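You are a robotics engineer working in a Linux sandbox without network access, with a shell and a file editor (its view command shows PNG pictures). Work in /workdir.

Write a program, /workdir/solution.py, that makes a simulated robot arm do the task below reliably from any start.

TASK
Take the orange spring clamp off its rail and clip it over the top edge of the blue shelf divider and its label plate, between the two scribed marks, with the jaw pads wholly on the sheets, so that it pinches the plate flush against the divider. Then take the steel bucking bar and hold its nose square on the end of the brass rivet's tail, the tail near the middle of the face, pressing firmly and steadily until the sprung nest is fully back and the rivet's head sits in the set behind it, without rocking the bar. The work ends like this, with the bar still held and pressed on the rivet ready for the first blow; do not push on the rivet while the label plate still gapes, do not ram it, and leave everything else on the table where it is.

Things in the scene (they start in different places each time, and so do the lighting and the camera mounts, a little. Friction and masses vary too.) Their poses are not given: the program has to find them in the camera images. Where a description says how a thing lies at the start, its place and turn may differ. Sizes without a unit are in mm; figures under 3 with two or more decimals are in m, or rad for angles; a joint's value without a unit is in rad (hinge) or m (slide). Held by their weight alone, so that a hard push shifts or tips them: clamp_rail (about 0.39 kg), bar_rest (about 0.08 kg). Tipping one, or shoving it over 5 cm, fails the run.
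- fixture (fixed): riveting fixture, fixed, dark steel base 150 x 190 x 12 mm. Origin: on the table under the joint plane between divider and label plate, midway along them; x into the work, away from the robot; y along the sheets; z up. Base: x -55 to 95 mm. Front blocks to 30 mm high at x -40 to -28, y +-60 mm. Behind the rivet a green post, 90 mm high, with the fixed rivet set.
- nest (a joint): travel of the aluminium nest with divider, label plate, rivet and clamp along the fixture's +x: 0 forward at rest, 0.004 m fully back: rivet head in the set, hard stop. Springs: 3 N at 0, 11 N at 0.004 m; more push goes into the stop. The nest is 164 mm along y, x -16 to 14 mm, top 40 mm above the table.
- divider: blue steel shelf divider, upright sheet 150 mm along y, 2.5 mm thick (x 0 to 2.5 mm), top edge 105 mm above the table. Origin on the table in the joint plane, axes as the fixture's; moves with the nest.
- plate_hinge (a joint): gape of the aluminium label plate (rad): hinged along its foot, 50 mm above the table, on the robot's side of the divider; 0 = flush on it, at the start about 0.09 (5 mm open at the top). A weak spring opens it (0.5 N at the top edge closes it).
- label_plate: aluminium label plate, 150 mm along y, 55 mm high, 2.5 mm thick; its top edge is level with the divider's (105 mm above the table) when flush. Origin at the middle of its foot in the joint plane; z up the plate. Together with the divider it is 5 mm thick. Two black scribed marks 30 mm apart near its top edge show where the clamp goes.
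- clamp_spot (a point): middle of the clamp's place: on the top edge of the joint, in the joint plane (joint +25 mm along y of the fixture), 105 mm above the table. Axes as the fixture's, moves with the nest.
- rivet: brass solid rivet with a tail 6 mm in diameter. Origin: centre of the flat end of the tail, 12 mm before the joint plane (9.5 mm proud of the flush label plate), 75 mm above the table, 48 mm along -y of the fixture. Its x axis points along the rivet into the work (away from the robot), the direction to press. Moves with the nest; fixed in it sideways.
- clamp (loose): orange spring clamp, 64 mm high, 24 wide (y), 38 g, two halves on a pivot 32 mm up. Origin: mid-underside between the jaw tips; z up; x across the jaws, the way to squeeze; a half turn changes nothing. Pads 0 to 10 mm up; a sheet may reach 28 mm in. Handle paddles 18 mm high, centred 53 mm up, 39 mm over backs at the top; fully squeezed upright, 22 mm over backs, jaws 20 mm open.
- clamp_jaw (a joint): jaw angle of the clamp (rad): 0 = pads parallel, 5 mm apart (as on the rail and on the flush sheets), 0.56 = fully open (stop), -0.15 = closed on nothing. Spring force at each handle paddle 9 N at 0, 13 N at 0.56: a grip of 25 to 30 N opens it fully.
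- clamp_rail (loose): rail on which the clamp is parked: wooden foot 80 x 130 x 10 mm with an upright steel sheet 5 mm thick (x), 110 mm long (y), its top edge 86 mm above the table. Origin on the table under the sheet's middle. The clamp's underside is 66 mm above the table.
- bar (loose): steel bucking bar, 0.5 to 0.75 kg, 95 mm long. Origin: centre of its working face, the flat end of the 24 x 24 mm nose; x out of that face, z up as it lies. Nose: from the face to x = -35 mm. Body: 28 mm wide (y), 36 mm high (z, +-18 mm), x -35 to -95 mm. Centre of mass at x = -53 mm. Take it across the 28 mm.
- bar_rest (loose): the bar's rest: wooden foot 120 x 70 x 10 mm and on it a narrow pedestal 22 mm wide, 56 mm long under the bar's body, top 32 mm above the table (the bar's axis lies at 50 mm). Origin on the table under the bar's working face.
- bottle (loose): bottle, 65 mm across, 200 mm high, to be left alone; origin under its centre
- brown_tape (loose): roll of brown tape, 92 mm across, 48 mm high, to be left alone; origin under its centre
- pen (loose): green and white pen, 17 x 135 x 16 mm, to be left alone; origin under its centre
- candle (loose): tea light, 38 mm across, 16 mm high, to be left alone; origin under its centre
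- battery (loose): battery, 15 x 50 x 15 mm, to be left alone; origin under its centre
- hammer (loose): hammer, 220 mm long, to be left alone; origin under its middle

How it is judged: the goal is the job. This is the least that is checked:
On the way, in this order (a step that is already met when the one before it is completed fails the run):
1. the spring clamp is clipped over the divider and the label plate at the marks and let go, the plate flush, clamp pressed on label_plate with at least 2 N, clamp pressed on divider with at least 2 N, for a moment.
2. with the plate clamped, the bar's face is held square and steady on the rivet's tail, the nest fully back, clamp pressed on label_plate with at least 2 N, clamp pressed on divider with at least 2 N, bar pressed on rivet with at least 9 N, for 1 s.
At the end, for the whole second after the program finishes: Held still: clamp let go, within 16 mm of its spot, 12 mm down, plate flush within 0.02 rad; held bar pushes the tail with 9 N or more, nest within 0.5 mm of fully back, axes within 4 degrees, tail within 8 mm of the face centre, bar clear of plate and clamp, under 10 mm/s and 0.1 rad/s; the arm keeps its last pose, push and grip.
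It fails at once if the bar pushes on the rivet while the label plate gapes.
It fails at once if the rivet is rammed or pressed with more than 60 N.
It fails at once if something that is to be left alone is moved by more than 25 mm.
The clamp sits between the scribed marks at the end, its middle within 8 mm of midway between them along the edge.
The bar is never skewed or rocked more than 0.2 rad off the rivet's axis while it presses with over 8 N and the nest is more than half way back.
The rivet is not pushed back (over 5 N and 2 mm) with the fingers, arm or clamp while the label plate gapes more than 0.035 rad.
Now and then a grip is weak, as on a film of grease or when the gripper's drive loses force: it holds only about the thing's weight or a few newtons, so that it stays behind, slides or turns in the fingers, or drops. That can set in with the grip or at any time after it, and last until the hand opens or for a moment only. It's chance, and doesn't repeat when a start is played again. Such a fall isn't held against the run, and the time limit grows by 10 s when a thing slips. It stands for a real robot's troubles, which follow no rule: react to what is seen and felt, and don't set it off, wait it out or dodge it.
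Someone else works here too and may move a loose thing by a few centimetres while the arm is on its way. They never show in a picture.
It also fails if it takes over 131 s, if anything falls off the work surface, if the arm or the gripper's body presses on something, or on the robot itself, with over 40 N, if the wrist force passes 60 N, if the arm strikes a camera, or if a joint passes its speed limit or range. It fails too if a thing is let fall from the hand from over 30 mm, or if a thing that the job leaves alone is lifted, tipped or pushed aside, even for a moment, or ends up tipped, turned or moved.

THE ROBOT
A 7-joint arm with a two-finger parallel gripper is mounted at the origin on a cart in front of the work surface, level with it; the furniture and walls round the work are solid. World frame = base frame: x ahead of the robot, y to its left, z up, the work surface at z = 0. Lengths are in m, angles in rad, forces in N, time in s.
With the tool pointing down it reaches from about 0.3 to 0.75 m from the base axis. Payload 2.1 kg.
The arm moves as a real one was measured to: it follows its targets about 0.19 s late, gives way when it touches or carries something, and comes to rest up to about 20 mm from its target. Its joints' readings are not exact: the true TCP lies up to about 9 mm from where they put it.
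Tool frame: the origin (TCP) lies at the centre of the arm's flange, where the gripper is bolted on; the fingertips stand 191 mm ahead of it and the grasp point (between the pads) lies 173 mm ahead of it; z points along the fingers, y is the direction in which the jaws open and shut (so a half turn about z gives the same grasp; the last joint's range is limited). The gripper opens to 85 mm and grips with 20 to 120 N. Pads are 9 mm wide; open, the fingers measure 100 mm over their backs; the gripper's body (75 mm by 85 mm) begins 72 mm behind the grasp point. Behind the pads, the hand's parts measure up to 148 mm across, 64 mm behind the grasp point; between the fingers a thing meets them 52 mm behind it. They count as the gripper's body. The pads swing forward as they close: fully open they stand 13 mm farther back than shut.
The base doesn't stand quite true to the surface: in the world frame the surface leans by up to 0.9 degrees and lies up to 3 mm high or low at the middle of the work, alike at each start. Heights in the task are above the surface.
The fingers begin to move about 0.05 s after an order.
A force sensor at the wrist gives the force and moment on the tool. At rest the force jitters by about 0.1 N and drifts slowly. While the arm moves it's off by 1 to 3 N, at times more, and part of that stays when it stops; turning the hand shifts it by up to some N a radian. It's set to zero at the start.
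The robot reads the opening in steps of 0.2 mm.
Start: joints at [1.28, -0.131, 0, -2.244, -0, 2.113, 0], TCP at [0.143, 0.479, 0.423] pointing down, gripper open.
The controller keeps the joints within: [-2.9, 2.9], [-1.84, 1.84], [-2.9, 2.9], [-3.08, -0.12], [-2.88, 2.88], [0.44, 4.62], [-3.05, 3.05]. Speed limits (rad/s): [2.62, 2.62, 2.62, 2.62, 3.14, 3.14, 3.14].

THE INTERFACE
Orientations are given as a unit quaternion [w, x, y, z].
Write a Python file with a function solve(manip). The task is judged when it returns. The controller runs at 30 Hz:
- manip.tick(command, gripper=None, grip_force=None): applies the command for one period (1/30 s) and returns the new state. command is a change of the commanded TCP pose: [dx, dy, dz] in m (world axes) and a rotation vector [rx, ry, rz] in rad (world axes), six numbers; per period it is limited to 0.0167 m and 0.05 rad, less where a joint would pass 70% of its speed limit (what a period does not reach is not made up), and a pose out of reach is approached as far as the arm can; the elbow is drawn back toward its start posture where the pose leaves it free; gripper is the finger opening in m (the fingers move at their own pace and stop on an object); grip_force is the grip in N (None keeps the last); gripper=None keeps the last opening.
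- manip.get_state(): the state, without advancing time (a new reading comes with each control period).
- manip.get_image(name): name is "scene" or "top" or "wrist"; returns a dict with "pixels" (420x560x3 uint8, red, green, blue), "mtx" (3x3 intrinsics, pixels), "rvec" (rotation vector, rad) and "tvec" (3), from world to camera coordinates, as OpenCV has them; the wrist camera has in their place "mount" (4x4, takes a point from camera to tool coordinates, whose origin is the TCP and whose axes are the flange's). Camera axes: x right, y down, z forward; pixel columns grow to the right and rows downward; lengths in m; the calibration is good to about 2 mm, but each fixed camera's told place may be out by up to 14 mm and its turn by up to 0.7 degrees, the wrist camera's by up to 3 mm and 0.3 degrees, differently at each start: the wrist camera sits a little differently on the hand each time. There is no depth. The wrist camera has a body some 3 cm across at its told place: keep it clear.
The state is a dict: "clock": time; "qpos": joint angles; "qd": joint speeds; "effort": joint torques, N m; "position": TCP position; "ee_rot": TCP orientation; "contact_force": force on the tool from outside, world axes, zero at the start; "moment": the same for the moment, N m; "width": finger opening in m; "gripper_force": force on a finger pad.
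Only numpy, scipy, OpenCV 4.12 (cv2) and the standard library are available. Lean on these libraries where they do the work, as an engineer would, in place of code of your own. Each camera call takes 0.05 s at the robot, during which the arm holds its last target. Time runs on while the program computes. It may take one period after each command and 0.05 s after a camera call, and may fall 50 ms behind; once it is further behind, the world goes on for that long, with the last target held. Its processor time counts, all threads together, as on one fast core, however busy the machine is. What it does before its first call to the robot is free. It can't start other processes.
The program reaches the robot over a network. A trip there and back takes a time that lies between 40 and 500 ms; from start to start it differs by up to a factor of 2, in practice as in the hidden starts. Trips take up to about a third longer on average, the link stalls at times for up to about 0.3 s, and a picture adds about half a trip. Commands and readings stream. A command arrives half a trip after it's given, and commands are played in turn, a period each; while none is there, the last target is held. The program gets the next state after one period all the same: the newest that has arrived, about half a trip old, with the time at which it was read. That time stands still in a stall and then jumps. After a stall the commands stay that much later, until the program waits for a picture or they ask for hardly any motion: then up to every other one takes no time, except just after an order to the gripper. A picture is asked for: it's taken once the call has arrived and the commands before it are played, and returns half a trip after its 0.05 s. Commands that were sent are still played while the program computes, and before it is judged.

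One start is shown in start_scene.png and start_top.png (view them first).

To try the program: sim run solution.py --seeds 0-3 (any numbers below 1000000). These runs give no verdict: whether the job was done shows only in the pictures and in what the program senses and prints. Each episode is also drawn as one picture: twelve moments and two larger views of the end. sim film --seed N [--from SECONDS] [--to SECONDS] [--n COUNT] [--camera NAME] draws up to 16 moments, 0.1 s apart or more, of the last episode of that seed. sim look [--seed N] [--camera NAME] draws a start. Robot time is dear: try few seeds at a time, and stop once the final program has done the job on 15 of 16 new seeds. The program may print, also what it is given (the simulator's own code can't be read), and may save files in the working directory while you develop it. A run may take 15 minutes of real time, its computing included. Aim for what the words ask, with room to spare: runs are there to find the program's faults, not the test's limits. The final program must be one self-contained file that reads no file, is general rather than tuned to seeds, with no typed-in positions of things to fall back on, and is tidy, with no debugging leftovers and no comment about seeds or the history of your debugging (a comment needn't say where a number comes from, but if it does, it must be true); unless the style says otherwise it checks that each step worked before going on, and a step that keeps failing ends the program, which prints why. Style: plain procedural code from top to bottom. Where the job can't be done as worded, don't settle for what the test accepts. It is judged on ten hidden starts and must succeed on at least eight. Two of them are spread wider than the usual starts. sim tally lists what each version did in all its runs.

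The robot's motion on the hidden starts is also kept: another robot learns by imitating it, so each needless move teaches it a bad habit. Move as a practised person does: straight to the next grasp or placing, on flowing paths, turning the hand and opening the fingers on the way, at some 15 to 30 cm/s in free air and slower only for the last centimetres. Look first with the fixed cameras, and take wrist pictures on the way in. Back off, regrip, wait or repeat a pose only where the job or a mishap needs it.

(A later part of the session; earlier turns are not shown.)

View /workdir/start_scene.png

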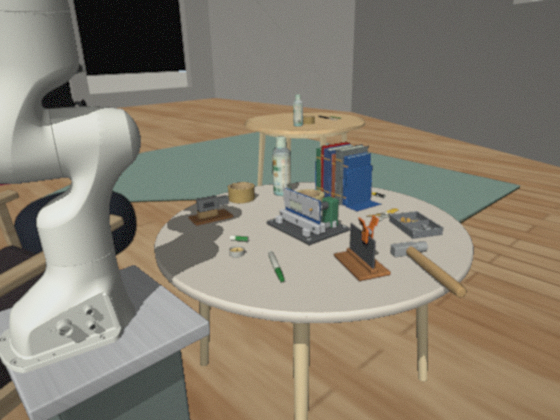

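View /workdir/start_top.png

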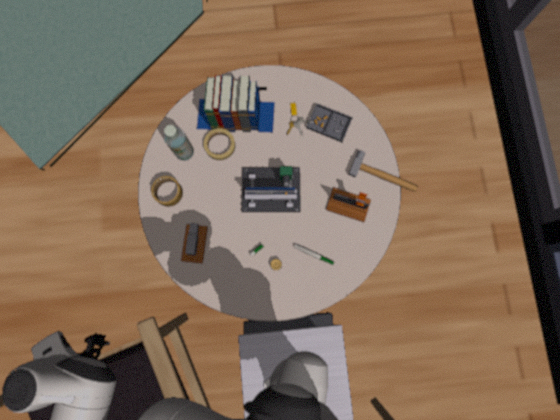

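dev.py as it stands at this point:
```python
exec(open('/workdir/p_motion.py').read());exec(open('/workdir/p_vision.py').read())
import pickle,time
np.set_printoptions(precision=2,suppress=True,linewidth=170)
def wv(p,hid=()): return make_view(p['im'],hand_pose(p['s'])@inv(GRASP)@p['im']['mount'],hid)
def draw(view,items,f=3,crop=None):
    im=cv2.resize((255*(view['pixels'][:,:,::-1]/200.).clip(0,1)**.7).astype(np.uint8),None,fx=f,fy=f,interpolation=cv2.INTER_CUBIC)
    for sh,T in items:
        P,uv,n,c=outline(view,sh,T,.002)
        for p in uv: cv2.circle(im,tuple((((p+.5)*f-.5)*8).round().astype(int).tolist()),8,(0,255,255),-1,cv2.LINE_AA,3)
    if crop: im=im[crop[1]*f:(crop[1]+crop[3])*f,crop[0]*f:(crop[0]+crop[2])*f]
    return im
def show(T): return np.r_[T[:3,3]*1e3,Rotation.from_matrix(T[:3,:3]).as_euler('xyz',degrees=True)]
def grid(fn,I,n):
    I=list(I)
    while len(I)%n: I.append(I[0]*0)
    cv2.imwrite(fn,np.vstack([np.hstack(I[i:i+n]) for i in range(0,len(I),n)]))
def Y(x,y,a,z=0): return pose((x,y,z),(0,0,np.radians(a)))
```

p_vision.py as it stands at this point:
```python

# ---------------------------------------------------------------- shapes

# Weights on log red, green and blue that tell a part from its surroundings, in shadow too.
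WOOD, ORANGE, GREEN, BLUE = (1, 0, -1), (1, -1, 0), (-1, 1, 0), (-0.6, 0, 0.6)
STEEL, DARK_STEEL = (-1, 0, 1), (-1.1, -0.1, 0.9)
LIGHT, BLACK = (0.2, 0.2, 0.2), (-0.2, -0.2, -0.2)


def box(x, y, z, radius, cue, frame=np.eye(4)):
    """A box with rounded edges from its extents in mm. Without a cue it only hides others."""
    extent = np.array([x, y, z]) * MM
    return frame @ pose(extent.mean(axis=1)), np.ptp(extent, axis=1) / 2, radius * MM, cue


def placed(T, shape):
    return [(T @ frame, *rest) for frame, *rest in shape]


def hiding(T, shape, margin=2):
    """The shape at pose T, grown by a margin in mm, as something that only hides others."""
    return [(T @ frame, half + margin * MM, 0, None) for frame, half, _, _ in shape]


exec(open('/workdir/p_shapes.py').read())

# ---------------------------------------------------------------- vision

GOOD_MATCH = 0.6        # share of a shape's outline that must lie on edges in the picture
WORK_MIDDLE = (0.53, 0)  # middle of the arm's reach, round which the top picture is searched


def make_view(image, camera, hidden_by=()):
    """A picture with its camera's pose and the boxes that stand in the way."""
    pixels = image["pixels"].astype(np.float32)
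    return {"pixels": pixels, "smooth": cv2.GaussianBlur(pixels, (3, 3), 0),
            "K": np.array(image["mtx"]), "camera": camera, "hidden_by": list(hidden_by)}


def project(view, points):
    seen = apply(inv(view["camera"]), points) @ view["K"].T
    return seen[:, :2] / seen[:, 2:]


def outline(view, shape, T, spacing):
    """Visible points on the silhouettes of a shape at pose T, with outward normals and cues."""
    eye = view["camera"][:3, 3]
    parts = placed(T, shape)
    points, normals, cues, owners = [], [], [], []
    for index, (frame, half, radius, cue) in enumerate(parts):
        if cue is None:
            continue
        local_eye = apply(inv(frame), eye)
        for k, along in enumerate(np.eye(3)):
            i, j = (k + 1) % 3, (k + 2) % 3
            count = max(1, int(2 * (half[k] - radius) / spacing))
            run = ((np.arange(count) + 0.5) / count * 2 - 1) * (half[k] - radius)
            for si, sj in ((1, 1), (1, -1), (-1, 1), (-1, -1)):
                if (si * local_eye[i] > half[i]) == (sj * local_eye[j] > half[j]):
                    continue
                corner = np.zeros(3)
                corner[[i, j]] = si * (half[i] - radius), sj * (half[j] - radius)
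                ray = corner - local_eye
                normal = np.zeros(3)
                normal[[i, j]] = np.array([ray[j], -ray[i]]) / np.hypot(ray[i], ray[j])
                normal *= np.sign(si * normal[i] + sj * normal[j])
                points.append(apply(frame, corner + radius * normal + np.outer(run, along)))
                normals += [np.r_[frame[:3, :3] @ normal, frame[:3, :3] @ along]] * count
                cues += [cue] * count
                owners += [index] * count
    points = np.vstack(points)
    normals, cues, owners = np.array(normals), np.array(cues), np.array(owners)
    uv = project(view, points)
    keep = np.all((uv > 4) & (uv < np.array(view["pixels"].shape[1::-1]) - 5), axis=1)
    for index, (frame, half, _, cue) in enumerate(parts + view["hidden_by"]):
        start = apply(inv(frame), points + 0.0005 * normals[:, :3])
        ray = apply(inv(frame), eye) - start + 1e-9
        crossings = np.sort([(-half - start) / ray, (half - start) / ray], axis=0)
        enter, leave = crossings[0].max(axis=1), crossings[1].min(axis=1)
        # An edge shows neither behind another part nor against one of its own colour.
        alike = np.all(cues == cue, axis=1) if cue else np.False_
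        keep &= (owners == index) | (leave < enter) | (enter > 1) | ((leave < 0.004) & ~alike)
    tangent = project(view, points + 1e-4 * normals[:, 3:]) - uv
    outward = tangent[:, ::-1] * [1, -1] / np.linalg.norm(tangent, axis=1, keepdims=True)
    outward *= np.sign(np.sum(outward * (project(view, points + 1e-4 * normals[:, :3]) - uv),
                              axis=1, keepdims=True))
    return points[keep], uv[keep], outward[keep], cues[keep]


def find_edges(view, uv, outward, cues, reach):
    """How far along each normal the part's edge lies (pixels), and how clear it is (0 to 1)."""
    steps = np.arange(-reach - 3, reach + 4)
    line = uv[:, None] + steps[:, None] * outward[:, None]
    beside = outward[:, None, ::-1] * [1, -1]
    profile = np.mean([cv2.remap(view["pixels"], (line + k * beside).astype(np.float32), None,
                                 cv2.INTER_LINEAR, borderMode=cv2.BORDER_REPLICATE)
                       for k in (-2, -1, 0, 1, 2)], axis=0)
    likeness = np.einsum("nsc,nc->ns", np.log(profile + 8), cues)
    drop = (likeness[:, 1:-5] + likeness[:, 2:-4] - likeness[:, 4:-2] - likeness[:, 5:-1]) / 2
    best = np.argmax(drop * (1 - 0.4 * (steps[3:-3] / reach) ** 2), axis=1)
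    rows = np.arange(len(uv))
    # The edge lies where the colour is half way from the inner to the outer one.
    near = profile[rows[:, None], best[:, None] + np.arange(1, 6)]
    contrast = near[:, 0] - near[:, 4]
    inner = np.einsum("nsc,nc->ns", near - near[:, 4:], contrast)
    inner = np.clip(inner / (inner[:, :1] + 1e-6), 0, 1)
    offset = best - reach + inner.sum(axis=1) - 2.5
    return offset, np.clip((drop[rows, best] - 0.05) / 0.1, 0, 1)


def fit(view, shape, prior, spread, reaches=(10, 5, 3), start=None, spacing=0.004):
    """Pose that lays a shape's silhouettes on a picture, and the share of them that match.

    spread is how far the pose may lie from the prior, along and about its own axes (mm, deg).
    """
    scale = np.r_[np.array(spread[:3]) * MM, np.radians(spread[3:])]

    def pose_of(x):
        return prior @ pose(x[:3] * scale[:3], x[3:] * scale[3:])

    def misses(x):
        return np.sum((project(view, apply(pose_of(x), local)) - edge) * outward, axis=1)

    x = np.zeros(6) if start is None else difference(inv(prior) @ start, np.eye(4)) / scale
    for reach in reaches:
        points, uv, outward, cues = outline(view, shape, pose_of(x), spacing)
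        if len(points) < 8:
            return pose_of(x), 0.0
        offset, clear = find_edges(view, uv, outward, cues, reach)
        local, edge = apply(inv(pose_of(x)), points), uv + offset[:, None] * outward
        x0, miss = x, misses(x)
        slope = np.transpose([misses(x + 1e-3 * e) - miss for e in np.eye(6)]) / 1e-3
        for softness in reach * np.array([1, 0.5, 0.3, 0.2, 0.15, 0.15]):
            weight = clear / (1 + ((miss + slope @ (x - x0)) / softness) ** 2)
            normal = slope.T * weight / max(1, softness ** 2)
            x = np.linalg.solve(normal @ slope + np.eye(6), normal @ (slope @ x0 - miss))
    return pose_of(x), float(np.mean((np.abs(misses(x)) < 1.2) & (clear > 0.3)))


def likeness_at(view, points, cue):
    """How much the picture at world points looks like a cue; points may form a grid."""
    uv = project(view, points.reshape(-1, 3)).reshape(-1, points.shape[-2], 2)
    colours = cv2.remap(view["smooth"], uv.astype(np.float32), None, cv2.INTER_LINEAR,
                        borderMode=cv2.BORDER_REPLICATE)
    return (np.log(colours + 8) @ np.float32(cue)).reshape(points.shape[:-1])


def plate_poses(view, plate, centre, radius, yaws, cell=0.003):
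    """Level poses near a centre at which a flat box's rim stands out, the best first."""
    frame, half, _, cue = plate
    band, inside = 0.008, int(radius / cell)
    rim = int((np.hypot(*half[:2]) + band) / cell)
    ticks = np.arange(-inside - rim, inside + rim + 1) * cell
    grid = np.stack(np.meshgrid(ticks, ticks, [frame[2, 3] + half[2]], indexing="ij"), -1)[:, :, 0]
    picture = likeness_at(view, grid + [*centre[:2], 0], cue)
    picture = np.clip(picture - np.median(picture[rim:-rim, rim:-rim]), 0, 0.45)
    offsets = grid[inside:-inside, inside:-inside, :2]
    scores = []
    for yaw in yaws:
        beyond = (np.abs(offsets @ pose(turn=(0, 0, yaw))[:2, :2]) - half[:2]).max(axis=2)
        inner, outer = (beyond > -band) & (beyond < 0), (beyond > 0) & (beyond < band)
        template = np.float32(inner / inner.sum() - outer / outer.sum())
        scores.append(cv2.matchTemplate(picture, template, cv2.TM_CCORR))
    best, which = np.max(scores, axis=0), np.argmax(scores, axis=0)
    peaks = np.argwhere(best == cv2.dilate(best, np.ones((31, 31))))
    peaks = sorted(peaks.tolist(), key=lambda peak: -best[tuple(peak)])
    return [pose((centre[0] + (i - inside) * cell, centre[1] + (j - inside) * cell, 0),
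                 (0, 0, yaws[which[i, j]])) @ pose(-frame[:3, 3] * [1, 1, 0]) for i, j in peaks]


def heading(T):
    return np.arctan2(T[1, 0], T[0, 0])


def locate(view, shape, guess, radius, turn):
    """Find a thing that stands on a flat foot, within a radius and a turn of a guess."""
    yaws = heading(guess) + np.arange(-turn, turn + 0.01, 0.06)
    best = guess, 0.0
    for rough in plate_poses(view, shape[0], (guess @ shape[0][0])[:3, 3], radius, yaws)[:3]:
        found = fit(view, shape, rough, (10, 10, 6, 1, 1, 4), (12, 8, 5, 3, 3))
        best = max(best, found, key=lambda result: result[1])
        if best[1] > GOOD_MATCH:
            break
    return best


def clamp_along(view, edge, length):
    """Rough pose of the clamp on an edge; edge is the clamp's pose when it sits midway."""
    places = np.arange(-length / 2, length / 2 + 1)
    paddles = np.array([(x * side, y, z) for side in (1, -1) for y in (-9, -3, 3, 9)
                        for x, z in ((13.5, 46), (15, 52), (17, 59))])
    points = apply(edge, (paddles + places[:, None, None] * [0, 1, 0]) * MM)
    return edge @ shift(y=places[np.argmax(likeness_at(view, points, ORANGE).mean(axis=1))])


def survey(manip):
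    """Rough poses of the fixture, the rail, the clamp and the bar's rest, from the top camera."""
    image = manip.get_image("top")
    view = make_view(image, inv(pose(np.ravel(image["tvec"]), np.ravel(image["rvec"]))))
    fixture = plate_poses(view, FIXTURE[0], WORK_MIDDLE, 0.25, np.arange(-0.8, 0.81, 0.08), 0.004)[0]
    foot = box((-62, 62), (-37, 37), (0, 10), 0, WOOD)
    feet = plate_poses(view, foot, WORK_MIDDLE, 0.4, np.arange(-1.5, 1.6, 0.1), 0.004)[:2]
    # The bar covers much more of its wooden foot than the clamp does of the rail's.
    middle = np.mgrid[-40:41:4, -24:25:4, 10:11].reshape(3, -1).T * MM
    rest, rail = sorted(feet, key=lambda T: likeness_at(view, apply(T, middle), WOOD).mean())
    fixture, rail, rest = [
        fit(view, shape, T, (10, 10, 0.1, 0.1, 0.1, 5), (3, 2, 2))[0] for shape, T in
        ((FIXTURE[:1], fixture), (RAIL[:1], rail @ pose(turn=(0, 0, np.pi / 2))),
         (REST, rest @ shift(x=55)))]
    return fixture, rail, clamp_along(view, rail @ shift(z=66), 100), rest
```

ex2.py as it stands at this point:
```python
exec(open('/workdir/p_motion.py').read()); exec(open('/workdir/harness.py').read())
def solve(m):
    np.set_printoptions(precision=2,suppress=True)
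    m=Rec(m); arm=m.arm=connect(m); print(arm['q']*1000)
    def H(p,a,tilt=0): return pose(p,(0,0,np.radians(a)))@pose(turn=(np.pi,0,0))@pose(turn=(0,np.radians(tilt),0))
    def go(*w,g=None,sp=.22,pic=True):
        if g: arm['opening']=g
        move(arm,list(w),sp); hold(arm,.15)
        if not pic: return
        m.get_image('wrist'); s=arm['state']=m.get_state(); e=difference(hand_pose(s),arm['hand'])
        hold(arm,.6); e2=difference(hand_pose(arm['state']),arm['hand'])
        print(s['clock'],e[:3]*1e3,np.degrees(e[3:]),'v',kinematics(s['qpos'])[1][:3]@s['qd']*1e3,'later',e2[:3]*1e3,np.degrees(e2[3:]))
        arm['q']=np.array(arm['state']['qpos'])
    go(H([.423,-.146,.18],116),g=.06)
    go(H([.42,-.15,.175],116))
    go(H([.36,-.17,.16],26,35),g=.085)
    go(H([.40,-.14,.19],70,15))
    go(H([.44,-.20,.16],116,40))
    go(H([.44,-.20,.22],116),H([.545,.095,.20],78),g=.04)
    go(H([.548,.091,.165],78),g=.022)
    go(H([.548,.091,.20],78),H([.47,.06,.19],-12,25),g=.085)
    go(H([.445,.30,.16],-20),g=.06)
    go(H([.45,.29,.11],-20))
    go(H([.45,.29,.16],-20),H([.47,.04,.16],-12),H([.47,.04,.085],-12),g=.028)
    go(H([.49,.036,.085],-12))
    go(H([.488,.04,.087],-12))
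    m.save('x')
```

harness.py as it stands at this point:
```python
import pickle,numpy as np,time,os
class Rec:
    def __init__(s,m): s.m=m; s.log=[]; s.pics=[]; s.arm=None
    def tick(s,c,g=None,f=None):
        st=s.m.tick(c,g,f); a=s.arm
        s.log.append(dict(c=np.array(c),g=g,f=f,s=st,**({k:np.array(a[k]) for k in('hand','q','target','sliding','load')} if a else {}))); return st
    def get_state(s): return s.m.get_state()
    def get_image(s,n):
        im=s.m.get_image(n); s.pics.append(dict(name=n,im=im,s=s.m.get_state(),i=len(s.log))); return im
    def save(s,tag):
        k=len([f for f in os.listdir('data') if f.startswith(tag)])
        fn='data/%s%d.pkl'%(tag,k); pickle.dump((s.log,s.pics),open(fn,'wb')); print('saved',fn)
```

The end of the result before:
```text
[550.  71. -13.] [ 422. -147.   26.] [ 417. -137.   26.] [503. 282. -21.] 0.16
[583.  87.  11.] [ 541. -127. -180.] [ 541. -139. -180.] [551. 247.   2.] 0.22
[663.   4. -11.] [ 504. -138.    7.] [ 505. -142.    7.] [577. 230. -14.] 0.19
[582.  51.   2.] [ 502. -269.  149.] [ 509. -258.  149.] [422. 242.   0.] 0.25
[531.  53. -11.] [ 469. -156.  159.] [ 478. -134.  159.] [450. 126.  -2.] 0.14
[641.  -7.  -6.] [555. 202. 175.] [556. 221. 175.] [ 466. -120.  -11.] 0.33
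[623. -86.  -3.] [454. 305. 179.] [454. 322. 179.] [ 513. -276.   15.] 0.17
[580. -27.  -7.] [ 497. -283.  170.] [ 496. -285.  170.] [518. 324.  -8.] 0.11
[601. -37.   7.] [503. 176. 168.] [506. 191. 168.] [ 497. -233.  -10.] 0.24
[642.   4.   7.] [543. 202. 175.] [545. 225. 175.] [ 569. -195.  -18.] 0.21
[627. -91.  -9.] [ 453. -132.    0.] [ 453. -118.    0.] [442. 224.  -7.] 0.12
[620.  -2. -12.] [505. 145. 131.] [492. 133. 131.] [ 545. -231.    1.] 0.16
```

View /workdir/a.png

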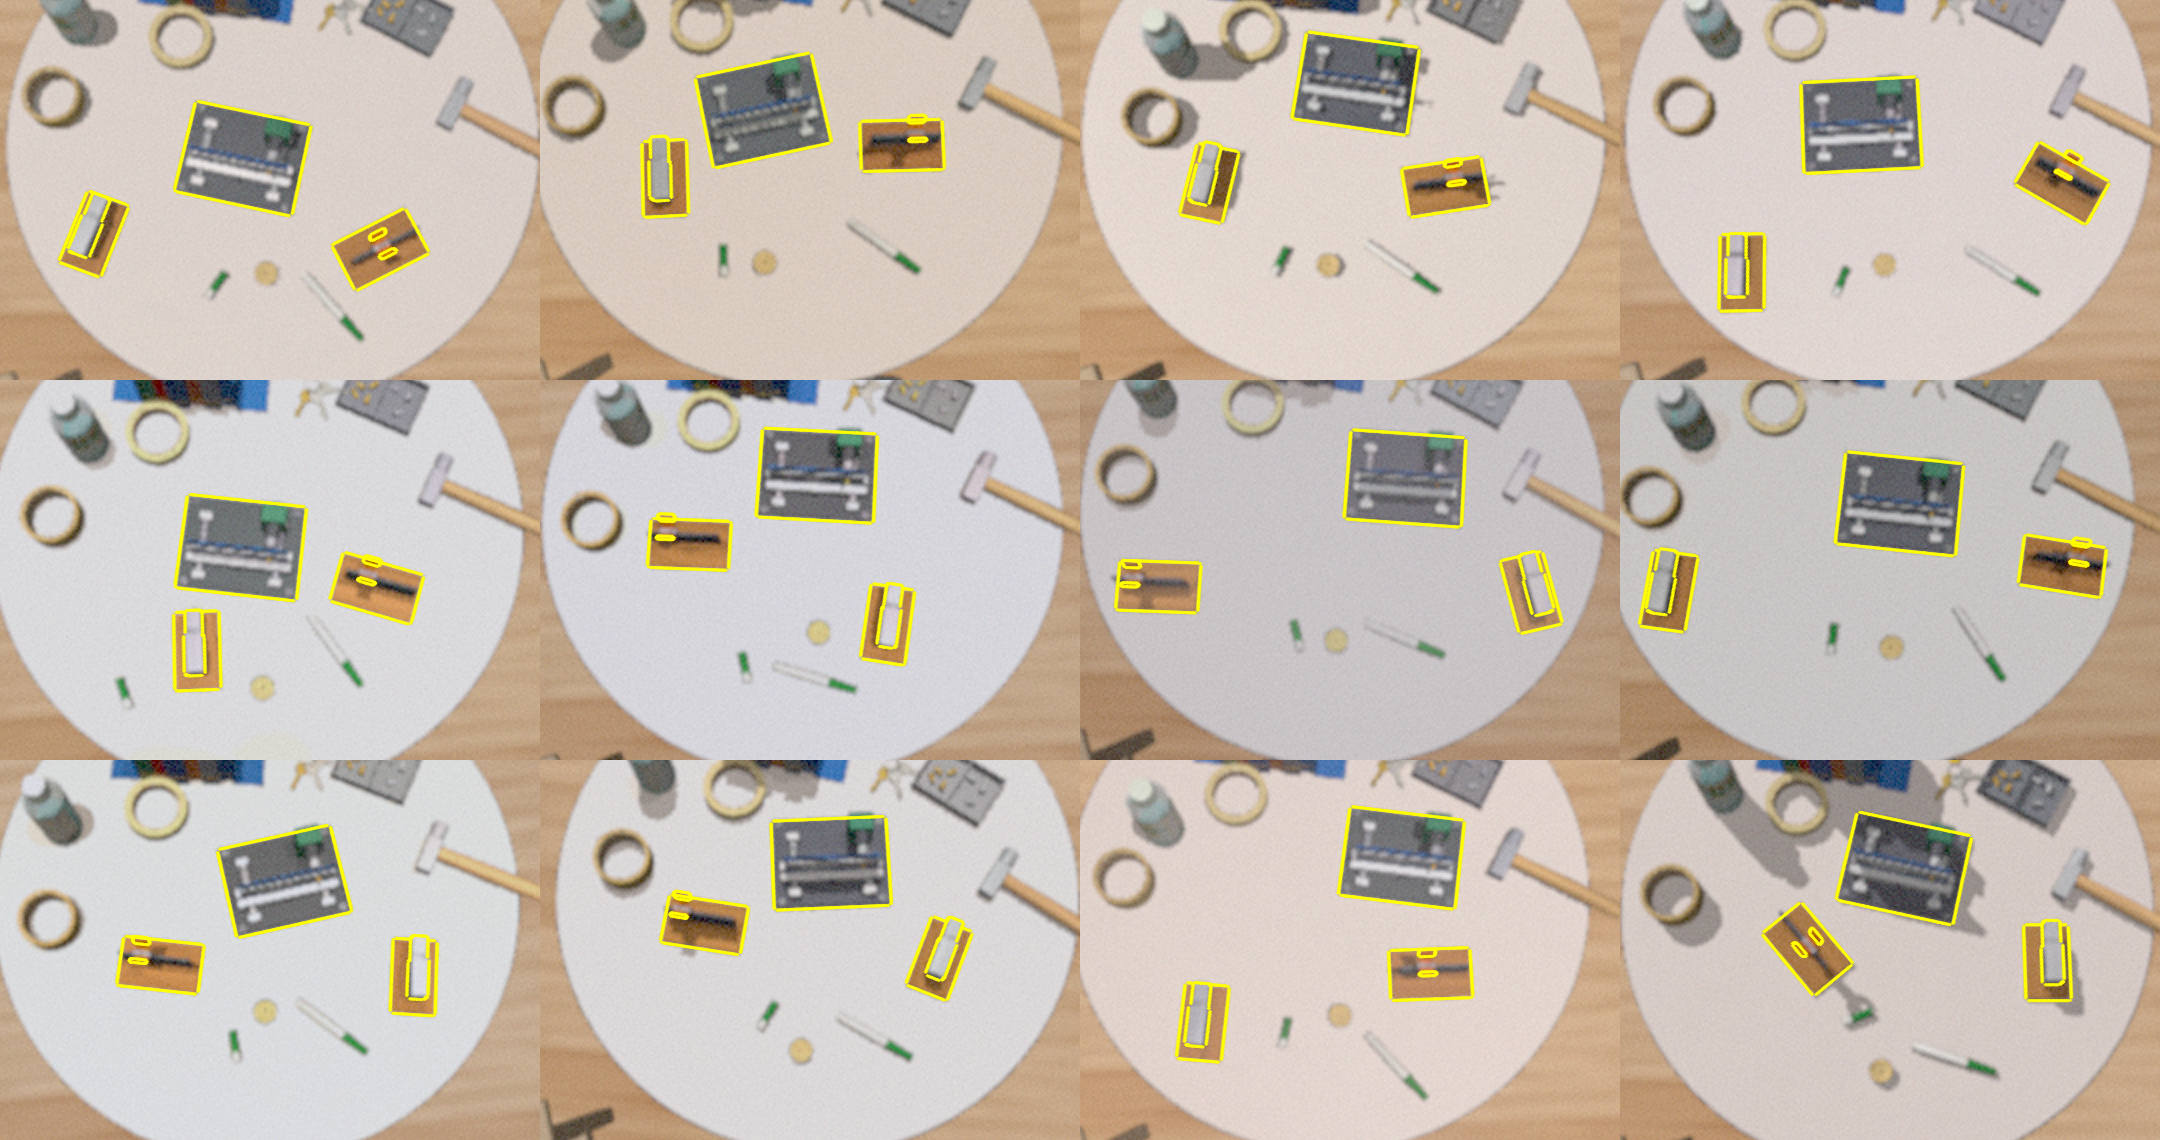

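```bash
cd /workdir; cat > p_task.py <<'E'

# ---------------------------------------------------------------- sensing with the hand


def look(arm):
    """Wrist picture from rest. The first good one also finds the camera's place on the hand."""
    hold(arm, 0.2)
    image = arm["manip"].get_image("wrist")
    state = arm["state"] = arm["manip"].get_state()
    hand = arm["hand"] = hand_pose(state)
    arm["q"] = np.array(state["qpos"])
    pads, backs = finger_shape(state["width"])
    mount = arm["mount"]
    if mount is None:
        mount = inv(GRASP) @ image["mount"]
        seen, match = fit(make_view(image, mount), pads, np.eye(4), (2, 2, 2, 0.01, 0.01, 0.1),
                          (10, 6, 4, 3), spacing=0.002)
        if match > GOOD_MATCH:
            mount = arm["mount"] = inv(seen) @ mount
        note('mount',seen,match)
    return make_view(image, hand @ mount, placed(hand, backs))


def wait_for(arm, condition, seconds):
    """Hold still until a condition on the state is met; False if it isn't in time."""
    for _ in range(round(seconds / DT)):
        if condition(arm["state"]):
            return True
        step(arm, arm["hand"])
    return False


def arrived(arm, tolerance):
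    """Wait for the readings to show the hand at rest within a tolerance (mm) of its aim."""
    return wait_for(arm, lambda state: np.abs(state["qd"][[1, 3, 5]]).max() < 0.03 and np.linalg.norm(
        hand_pose(state)[:3, 3] - arm["hand"][:3, 3]) < tolerance * MM, 1.3)


def grip(arm, force, width):
    """Close the fingers; True once they have stopped at about the given width (mm)."""
    arm["opening"], arm["grip"] = 0.0, force
    widths = {}

    def stopped(state):
        widths[state["clock"]] = state["width"]
        recent = [w for t, w in widths.items() if t > state["clock"] - 0.15]
        return len(recent) > 2 and np.ptp(recent) < 0.0005 and state["width"] < (width + 2) * MM

    return wait_for(arm, stopped, 2.5) and arm["state"]["width"] > (width - 2.5) * MM


def release(arm):
    arm["opening"] = OPENING
    wait_for(arm, lambda state: state["width"] > OPENING - 0.012, 2)


def raised(T, height):
    return shift(z=height) @ T


def note(*a):
    print(' ', *[np.round(np.r_[x[:3,3]*1e3,Rotation.from_matrix(x[:3,:3]).as_euler('xyz',degrees=True)],1) if np.shape(x)==(4,4) else (x if isinstance(x,str) else np.round(x,2)) for x in a])

# ---------------------------------------------------------------- the job

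OPENING = 0.06
CLAMP_GRASP = shift(z=59) @ pose(turn=np.pi * np.sqrt([0.5, 0.5, 0]))
BAR_GRASP = shift(x=-53) @ pose(turn=(np.pi, 0, 0))
HALF_TURN = pose(turn=(0, 0, np.pi))
CLAMP_SEAT = shift(0, 25, 105 - 19)
RIVET = shift(-12, -48, 75)


def solve(manip):
    arm = connect(manip)
    manip.arm = arm
    fixture, rail, clamp, rest = survey(manip)
    hand = clamp @ CLAMP_GRASP
    if np.cos(heading(hand) - np.arctan2(hand[1, 3], hand[0, 3]) - 0.9) < 0:
        rail, clamp = rail @ HALF_TURN, clamp @ HALF_TURN
    arm["opening"] = OPENING
    move(arm, [raised(clamp @ CLAMP_GRASP, 50)])
    view = look(arm)
    rail, match = locate(view, RAIL, rail, 0.08, 0.4)
    note('rail',rail,match)
    clamp = clamp_along(view, rail @ shift(z=66), 100)
    clamp, match = fit(view, clamp_shape(0), clamp, (0.5, 4, 1, 1, 0.5, 0.5), (8, 5, 3, 3), spacing=0.002)
    note('clamp',inv(rail)@clamp,match)
    move(arm, [raised(clamp @ CLAMP_GRASP, 25), clamp @ CLAMP_GRASP], 0.08)
    note('grip',grip(arm, 50, 22),arm['state']['width']*1e3,arm['state']['gripper_force'],arm['state']['clock'])
    held = inv(hand_pose(arm["state"])) @ clamp
    note('held',held@CLAMP_GRASP)
    move(arm, [raised(arm["hand"], 55), raised(fixture @ CLAMP_SEAT @ CLAMP_GRASP, 40)])
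    view = look(arm)
    held, match = fit(view, clamp_shape(0.56), arm["hand"] @ held, (1, 3, 2, 3, 1, 1), (8, 5, 3, 3), spacing=0.002)
    view["hidden_by"] += hiding(held, clamp_shape(0.56))
    held = inv(arm["hand"]) @ held
    note('held',held@CLAMP_GRASP,match)
    fixture, match = locate(view, FIXTURE, fixture, 0.05, 0.12)
    note('fixture',fixture,match)
    seat = fixture @ CLAMP_SEAT
    move(arm, [seat @ shift(-2.5, 0, 30) @ inv(held), seat @ shift(-1) @ inv(held)], 0.06)
    note('arrived',arrived(arm, 3),inv(seat)@hand_pose(arm['state'])@held,arm['state']['clock'])
    release(arm)
    view = look(arm)
    fixture, match = fit(view, FIXTURE, fixture, (2, 2, 2, 0.5, 0.5, 0.5), (5, 3, 3))
    note('fixture',fixture,match)
    clamp, match = fit(view, clamp_shape(0), fixture @ CLAMP_SEAT, (2, 4, 3, 2, 1, 1), (8, 5, 3, 3), spacing=0.002)
    note('placed',inv(fixture@CLAMP_SEAT)@clamp,match)
    move(arm, [raised(arm["hand"], 45), raised(rest @ shift(z=50) @ BAR_GRASP, 70)])
    view = look(arm)
    tare = np.array(arm["state"]["contact_force"])
    rest, match = locate(view, REST + placed(shift(z=50), BAR), rest, 0.08, 0.4)
    note('rest',rest,match)
    bar, match = fit(view, BAR, rest @ shift(z=50), (3, 3, 0.3, 0.1, 0.1, 3), (6, 4, 3), spacing=0.002)
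    note('bar',inv(rest)@bar,match)
    move(arm, [raised(bar @ BAR_GRASP, 40), bar @ BAR_GRASP], 0.1)
    note('grip',grip(arm, 110, 28),arm['state']['width']*1e3,arm['state']['gripper_force'],arm['state']['clock'])
    held = inv(hand_pose(arm["state"])) @ bar
    note('held',held@BAR_GRASP)
    x, _, z = held[:3, 3]
    held = pose((x, 0, z), (0, np.arcsin(-held[2, 0]), 0)) @ pose(turn=(np.pi, 0, 0))
    arm["load"] = np.array([0, 0, -6.0])
    standoff = fixture @ RIVET @ shift(-22) @ inv(held)
    move(arm, [raised(arm["hand"], 70), raised(standoff, 45), standoff])
    view = look(arm)
    note('weight',arm["state"]["contact_force"]-tare)
    arm["load"][2] = arm["state"]["contact_force"][2] - tare[2]
    tare = np.array(arm["state"]["contact_force"])
    bar, match = fit(view, BAR, arm["hand"] @ held, (5, 1, 3, 0.5, 3, 1), (8, 5, 3, 3), spacing=0.002)
    note('held',inv(held)@inv(arm['hand'])@bar,match)
    view["hidden_by"] += hiding(bar, BAR)
    fixture, match = fit(view, FIXTURE, fixture, (2, 2, 1.5, 0.4, 0.4, 0.5), (8, 5, 3, 3))
    note('fixture',fixture,match)
    rivet = fixture @ RIVET
    move(arm, [rivet @ shift(-8) @ inv(held), rivet @ inv(held)], 0.03)
    load = arm["load"]
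    for k in range(150):
        u = min(1, k / 50)
        arm["load"] = load - rivet[:3, 0] * 20 * u
        step(arm, rivet @ shift(4 * u) @ inv(held))
        if k%15==0: note(arm['state']['clock'],inv(rivet)@hand_pose(arm['state'])@held,(arm['state']['contact_force']-tare)@rivet[:3,:3])
    manip.get_image('wrist')
E
cat > build.py <<'E'
r=lambda f:open('/workdir/'+f).read()
s=r('p_motion.py')+r('p_vision.py').replace("exec(open('/workdir/p_shapes.py').read())\n",r('p_shapes.py')+'\n')+r('p_task.py')
open('/workdir/solution.py','w').write(s)
open('/workdir/logged.py','w').write(s+r('harness.py')+'''
_solve=solve
def solve(m):
    np.set_printoptions(suppress=True,linewidth=160)
    m=Rec(m)
    try: _solve(m)
    finally: m.save('r')
''')
E
python3 build.py; sim run logged.py --seeds 0-1
```

```text
seed 0: stopped at 7.28 s: the program stopped with an error, or used up its computing time (7.28 s, 0.17 s of it while the program computed)
  peaks (forces smoothed over 0.04 s; joint_speed as a share of its limit): {'wrist_N': 1.53, 'joint_speed': 0.36}
  printed:
    Traceback (most recent call last):
      File "/workdir/logged.py", line 551, in solve
        try: _solve(m)
             ~~~~~~^^^
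      File "/workdir/logged.py", line 480, in solve
        note('grip',grip(arm, 50, 22),arm['state']['width']*1e3,arm['state']['gripper_force'],arm['state']['clock'])
        ~~~~^^^^^^^^^^^^^^^^^^^^^^^^^^^^^^^^^^^^^^^^^^^^^^^^^^^^^^^^^^^^^^^^^^^^^^^^^^^^^^^^^^^^^^^^^^^^^^^^^^^^^^^^
      File "/workdir/logged.py", line 452, in note
        print(' ', *[np.round(np.r_[x[:3,3]*1e3,Rotation.from_matrix(x[:3,:3]).as_euler('xyz',degrees=True)],1) if np.shape(x)==(4,4) else (x if isinstance(x,str) else np.round(x,2)) for x in a])
                                                                                                                                                                        ~~~~~~~~^^^^^
    numpy._core._exceptions._UFuncOutputCastingError: Cannot cast ufunc 'multiply' output from dtype('float64') to dtype('bool') with casting rule 'same_kind'
      mount [ 0.2 -0.4 -0.6 -0.  -0.  -0. ] 1.0
      rail [ 422.7 -153.3   -1.7   -0.8   -0.7   27.8] 0.92
      clamp [-0.  11.6 65.6  0.2  0.1 -0. ] 0.76
    saved data/r1.pkl
seed 1: stopped at 7.02 s: the program stopped with an error, or used up its computing time (7.02 s, 0.17 s of it while the program computed)
  peaks (forces smoothed over 0.04 s; joint_speed as a share of its limit): {'wrist_N': 0.67, 'joint_speed': 0.32}
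  printed:
    Traceback (most recent call last):
      File "/workdir/logged.py", line 551, in solve
        try: _solve(m)
             ~~~~~~^^^
      File "/workdir/logged.py", line 480, in solve
        note('grip',grip(arm, 50, 22),arm['state']['width']*1e3,arm['state']['gripper_force'],arm['state']['clock'])
        ~~~~^^^^^^^^^^^^^^^^^^^^^^^^^^^^^^^^^^^^^^^^^^^^^^^^^^^^^^^^^^^^^^^^^^^^^^^^^^^^^^^^^^^^^^^^^^^^^^^^^^^^^^^^
      File "/workdir/logged.py", line 452, in note
        print(' ', *[np.round(np.r_[x[:3,3]*1e3,Rotation.from_matrix(x[:3,:3]).as_euler('xyz',degrees=True)],1) if np.shape(x)==(4,4) else (x if isinstance(x,str) else np.round(x,2)) for x in a])
                                                                                                                                                                        ~~~~~~~~^^^^^
    numpy._core._exceptions._UFuncOutputCastingError: Cannot cast ufunc 'multiply' output from dtype('float64') to dtype('bool') with casting rule 'same_kind'
      mount [-0.2  2.5 -0.3 -0.  -0.  -0. ] 1.0
      rail [ 557.4 -153.     0.4   -0.4   -0.7    1.8] 0.87
      clamp [ 0.4 -9.5 65.2  0.1 -0.2  0.2] 0.67
    saved data/r0.pkl
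seed 0 drawn, picture: /workdir/pics/film_16_0.png
seed 1 drawn, picture: /workdir/pics/film_16_1.png
2 run
```

```bash
cd /workdir; rm data/r*.pkl; sed -i 's/else np.round(x,2))/else np.round(np.array(x,float),2))/' p_task.py
python3 - <<'E'
s=open('harness.py').read()
s=s.replace("k=len([f for f in os.listdir('data') if f.startswith(tag)])","k=int(abs(s.pics[0]['im']['tvec'][0]*1e7+s.pics[0]['im']['tvec'][1]*1e8))%1000*1000+int(s.log[-1]['s']['clock']*120)%1000")
open('harness.py','w').write(s)
E
python3 build.py; sim run logged.py --seeds 0-1
```

```text
seed 0: ran (31.03 s, 0.33 s of it while the program computed)
  peaks (forces smoothed over 0.04 s; joint_speed as a share of its limit): {'wrist_N': 21.16, 'joint_speed': 0.48}
  printed:
      mount [ 0.2 -0.4 -0.6 -0.   0.  -0. ] 1.0
      rail [ 422.5 -153.8   -2.1   -0.8   -0.6   27.8] 0.92
      clamp [-0.  11.5 65.6  0.1  0.1 -0. ] 0.76
      grip 0.0 19.33 51.68 7.25
      held [ 0.  -0.3 -1.   0.1 -0.1 -0. ]
      held [ 0.7 -0.2  2.4  0.   1.  -0.1] 0.78
      fixture [551.7  67.4   2.6   0.   -1.3 -11.1] 0.96
      arrived 1.0 [-0.2  0.9 -0.6  0.1 -0.1 -0.1] 11.89
      fixture [551.   68.4   2.5   0.   -1.3 -11. ] 0.77
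      placed [ 1.8  1.5  3.2  1.2 -0.2 -1. ] 0.46
      rest [500.3 281.1   3.5  -0.9  -0.4 -18.9] 0.79
      bar [-0.  -1.4 49.9  0.  -0.  -1.4] 0.95
      grip 0.0 25.07 111.06 19.44
      held [-1.8  1.7  0.9 -0.3 -0.5 -0. ]
      weight [ 0.12  1.54 -5.96]
      held [-1.2 -0.3  0.   0.1 -0.5 -0.2] 0.75
      fixture [548.2  71.2   2.3   0.   -1.3 -10.8] 1.0
      23.7 [-6.6 -0.1 -0.2  0.1 -0.4 -0.1] [-0.92 -0.22  0.02]
      24.06 [ 1.4  0.2  0.   0.1 -0.4 -0. ] [-0.12 -0.05 -0.74]
      24.72 [ 2.3  0.4  0.1  0.1 -0.3 -0. ] [-3.96 -0.4  -0.59]
      25.22 [ 5.4  0.4  0.3  0.1 -0.5 -0. ] [-8.85 -0.38 -0.27]
      25.72 [ 7.   0.5  0.5  0.1 -0.5 -0.1] [-15.88  -0.23   0.36]
      26.22 [ 7.3  0.5  0.6  0.1 -0.5 -0.1] [-20.43  -0.57   1.06]
      26.7 [ 7.4  0.5  0.7  0.1 -0.5 -0.1] [-20.4   -0.59   1.35]
      27.2 [ 7.4  0.4  0.6  0.1 -0.5 -0.1] [-20.63  -0.89   1.57]
      27.7 [ 7.4  0.5  0.6  0.1 -0.5 -0.1] [-20.55  -0.86   1.61]
      28.17 [ 7.4  0.5  0.6  0.1 -0.5 -0.1] [-20.61  -0.65   1.87]
    saved data/r894441.pkl
seed 1: ran (28.55 s, 0.42 s of it while the program computed)
  peaks (forces smoothed over 0.04 s; joint_speed as a share of its limit): {'wrist_N': 25.1, 'joint_speed': 0.45}
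  printed:
      mount [-0.2  2.5 -0.3 -0.  -0.  -0. ] 1.0
      rail [ 557.4 -153.     0.4   -0.4   -0.7    1.8] 0.86
      clamp [ 0.4 -9.3 65.1  0.1 -0.1  0.2] 0.69
      grip 0.0 19.33 51.64 6.95
      held [ 0.3 -0.1 -1.8  0.   0.  -0.1]
      held [-0.5 -0.6  1.5  0.9  0.7  0.4] 0.68
      fixture [618.9  96.4   9.4   0.2  -0.6   3.8] 0.1
      arrived 1.0 [-0.   0.4 -0.6  0.  -0.1 -0.1] 11.35
      fixture [620.3  95.8   9.3   0.1  -0.6   3.6] 0.06
      placed [-1.1  1.   0.8 -0.2 -0.5  0.3] 0.16
      rest [568.7 228.9   5.2   1.5  -1.6   2.9] 0.88
      bar [ 0.   0.4 49.8 -0.1 -0.   0.6] 0.93
      grip 0.0 24.92 110.52 17.94
      held [-2.7  1.   1.2 -0.2 -0.6  0.1]
      weight [ 0.35  0.44 -6.49]
      held [-1.4  0.  -1.6 -0.  -0.9  0.1] 0.34
      fixture [622.4  95.8   9.9   0.1  -0.6   3.5] 0.09
      21.72 [-10.1   0.   -2.    0.    0.7   0.1] [-4.95 -0.87  1.33]
      22.22 [-9.1 -0.1 -2.2  0.   1.   0.1] [-6.29 -0.35  0.88]
      22.72 [-5.8  0.2 -1.8 -0.   0.8  0.3] [-11.53  -0.45   0.81]
      23.2 [-4.7  0.2 -1.4 -0.1  0.8  0.5] [-17.7   -0.1    1.83]
      23.72 [-3.7  0.2 -1.  -0.2  0.9  0.6] [-24.58  -0.26   2.38]
      24.19 [-3.7  0.2 -1.1 -0.2  0.9  0.7] [-24.58  -0.29   2.76]
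      24.71 [-3.7  0.2 -1.1 -0.2  0.9  0.7] [-24.73  -0.34   2.83]
      25.22 [-3.7  0.2 -1.1 -0.2  0.9  0.7] [-24.92  -0.35   3.22]
      25.72 [-3.6  0.1 -1.1 -0.2  0.9  0.7] [-24.91  -0.09   3.33]
      26.22 [-3.6  0.1 -1.1 -0.2  0.9  0.7] [-24.85  -0.3    3.56]
    saved data/r84201.pkl
seed 0 drawn, picture: /workdir/pics/film_18_0.png
seed 1 drawn, picture: /workdir/pics/film_18_1.png
2 run
```

View /workdir/pics/film_18_0.png

```bash
cd /workdir; cat > vp.py <<'E'
import sys;exec(open('dev.py').read())
I=[]
for f in sys.argv[1:]:
    log,pics=pickle.load(open('data/%s.pkl'%f,'rb'))
    I+=[(255*(p['im']['pixels'][:,:,::-1]/200.).clip(0,1)**.7).astype(np.uint8) for p in pics if p['name']=='wrist']
grid('a.png',I,4 if len(I)>12 else 3)
E
python3 vp.py r894441 r84201
```

View /workdir/a.png

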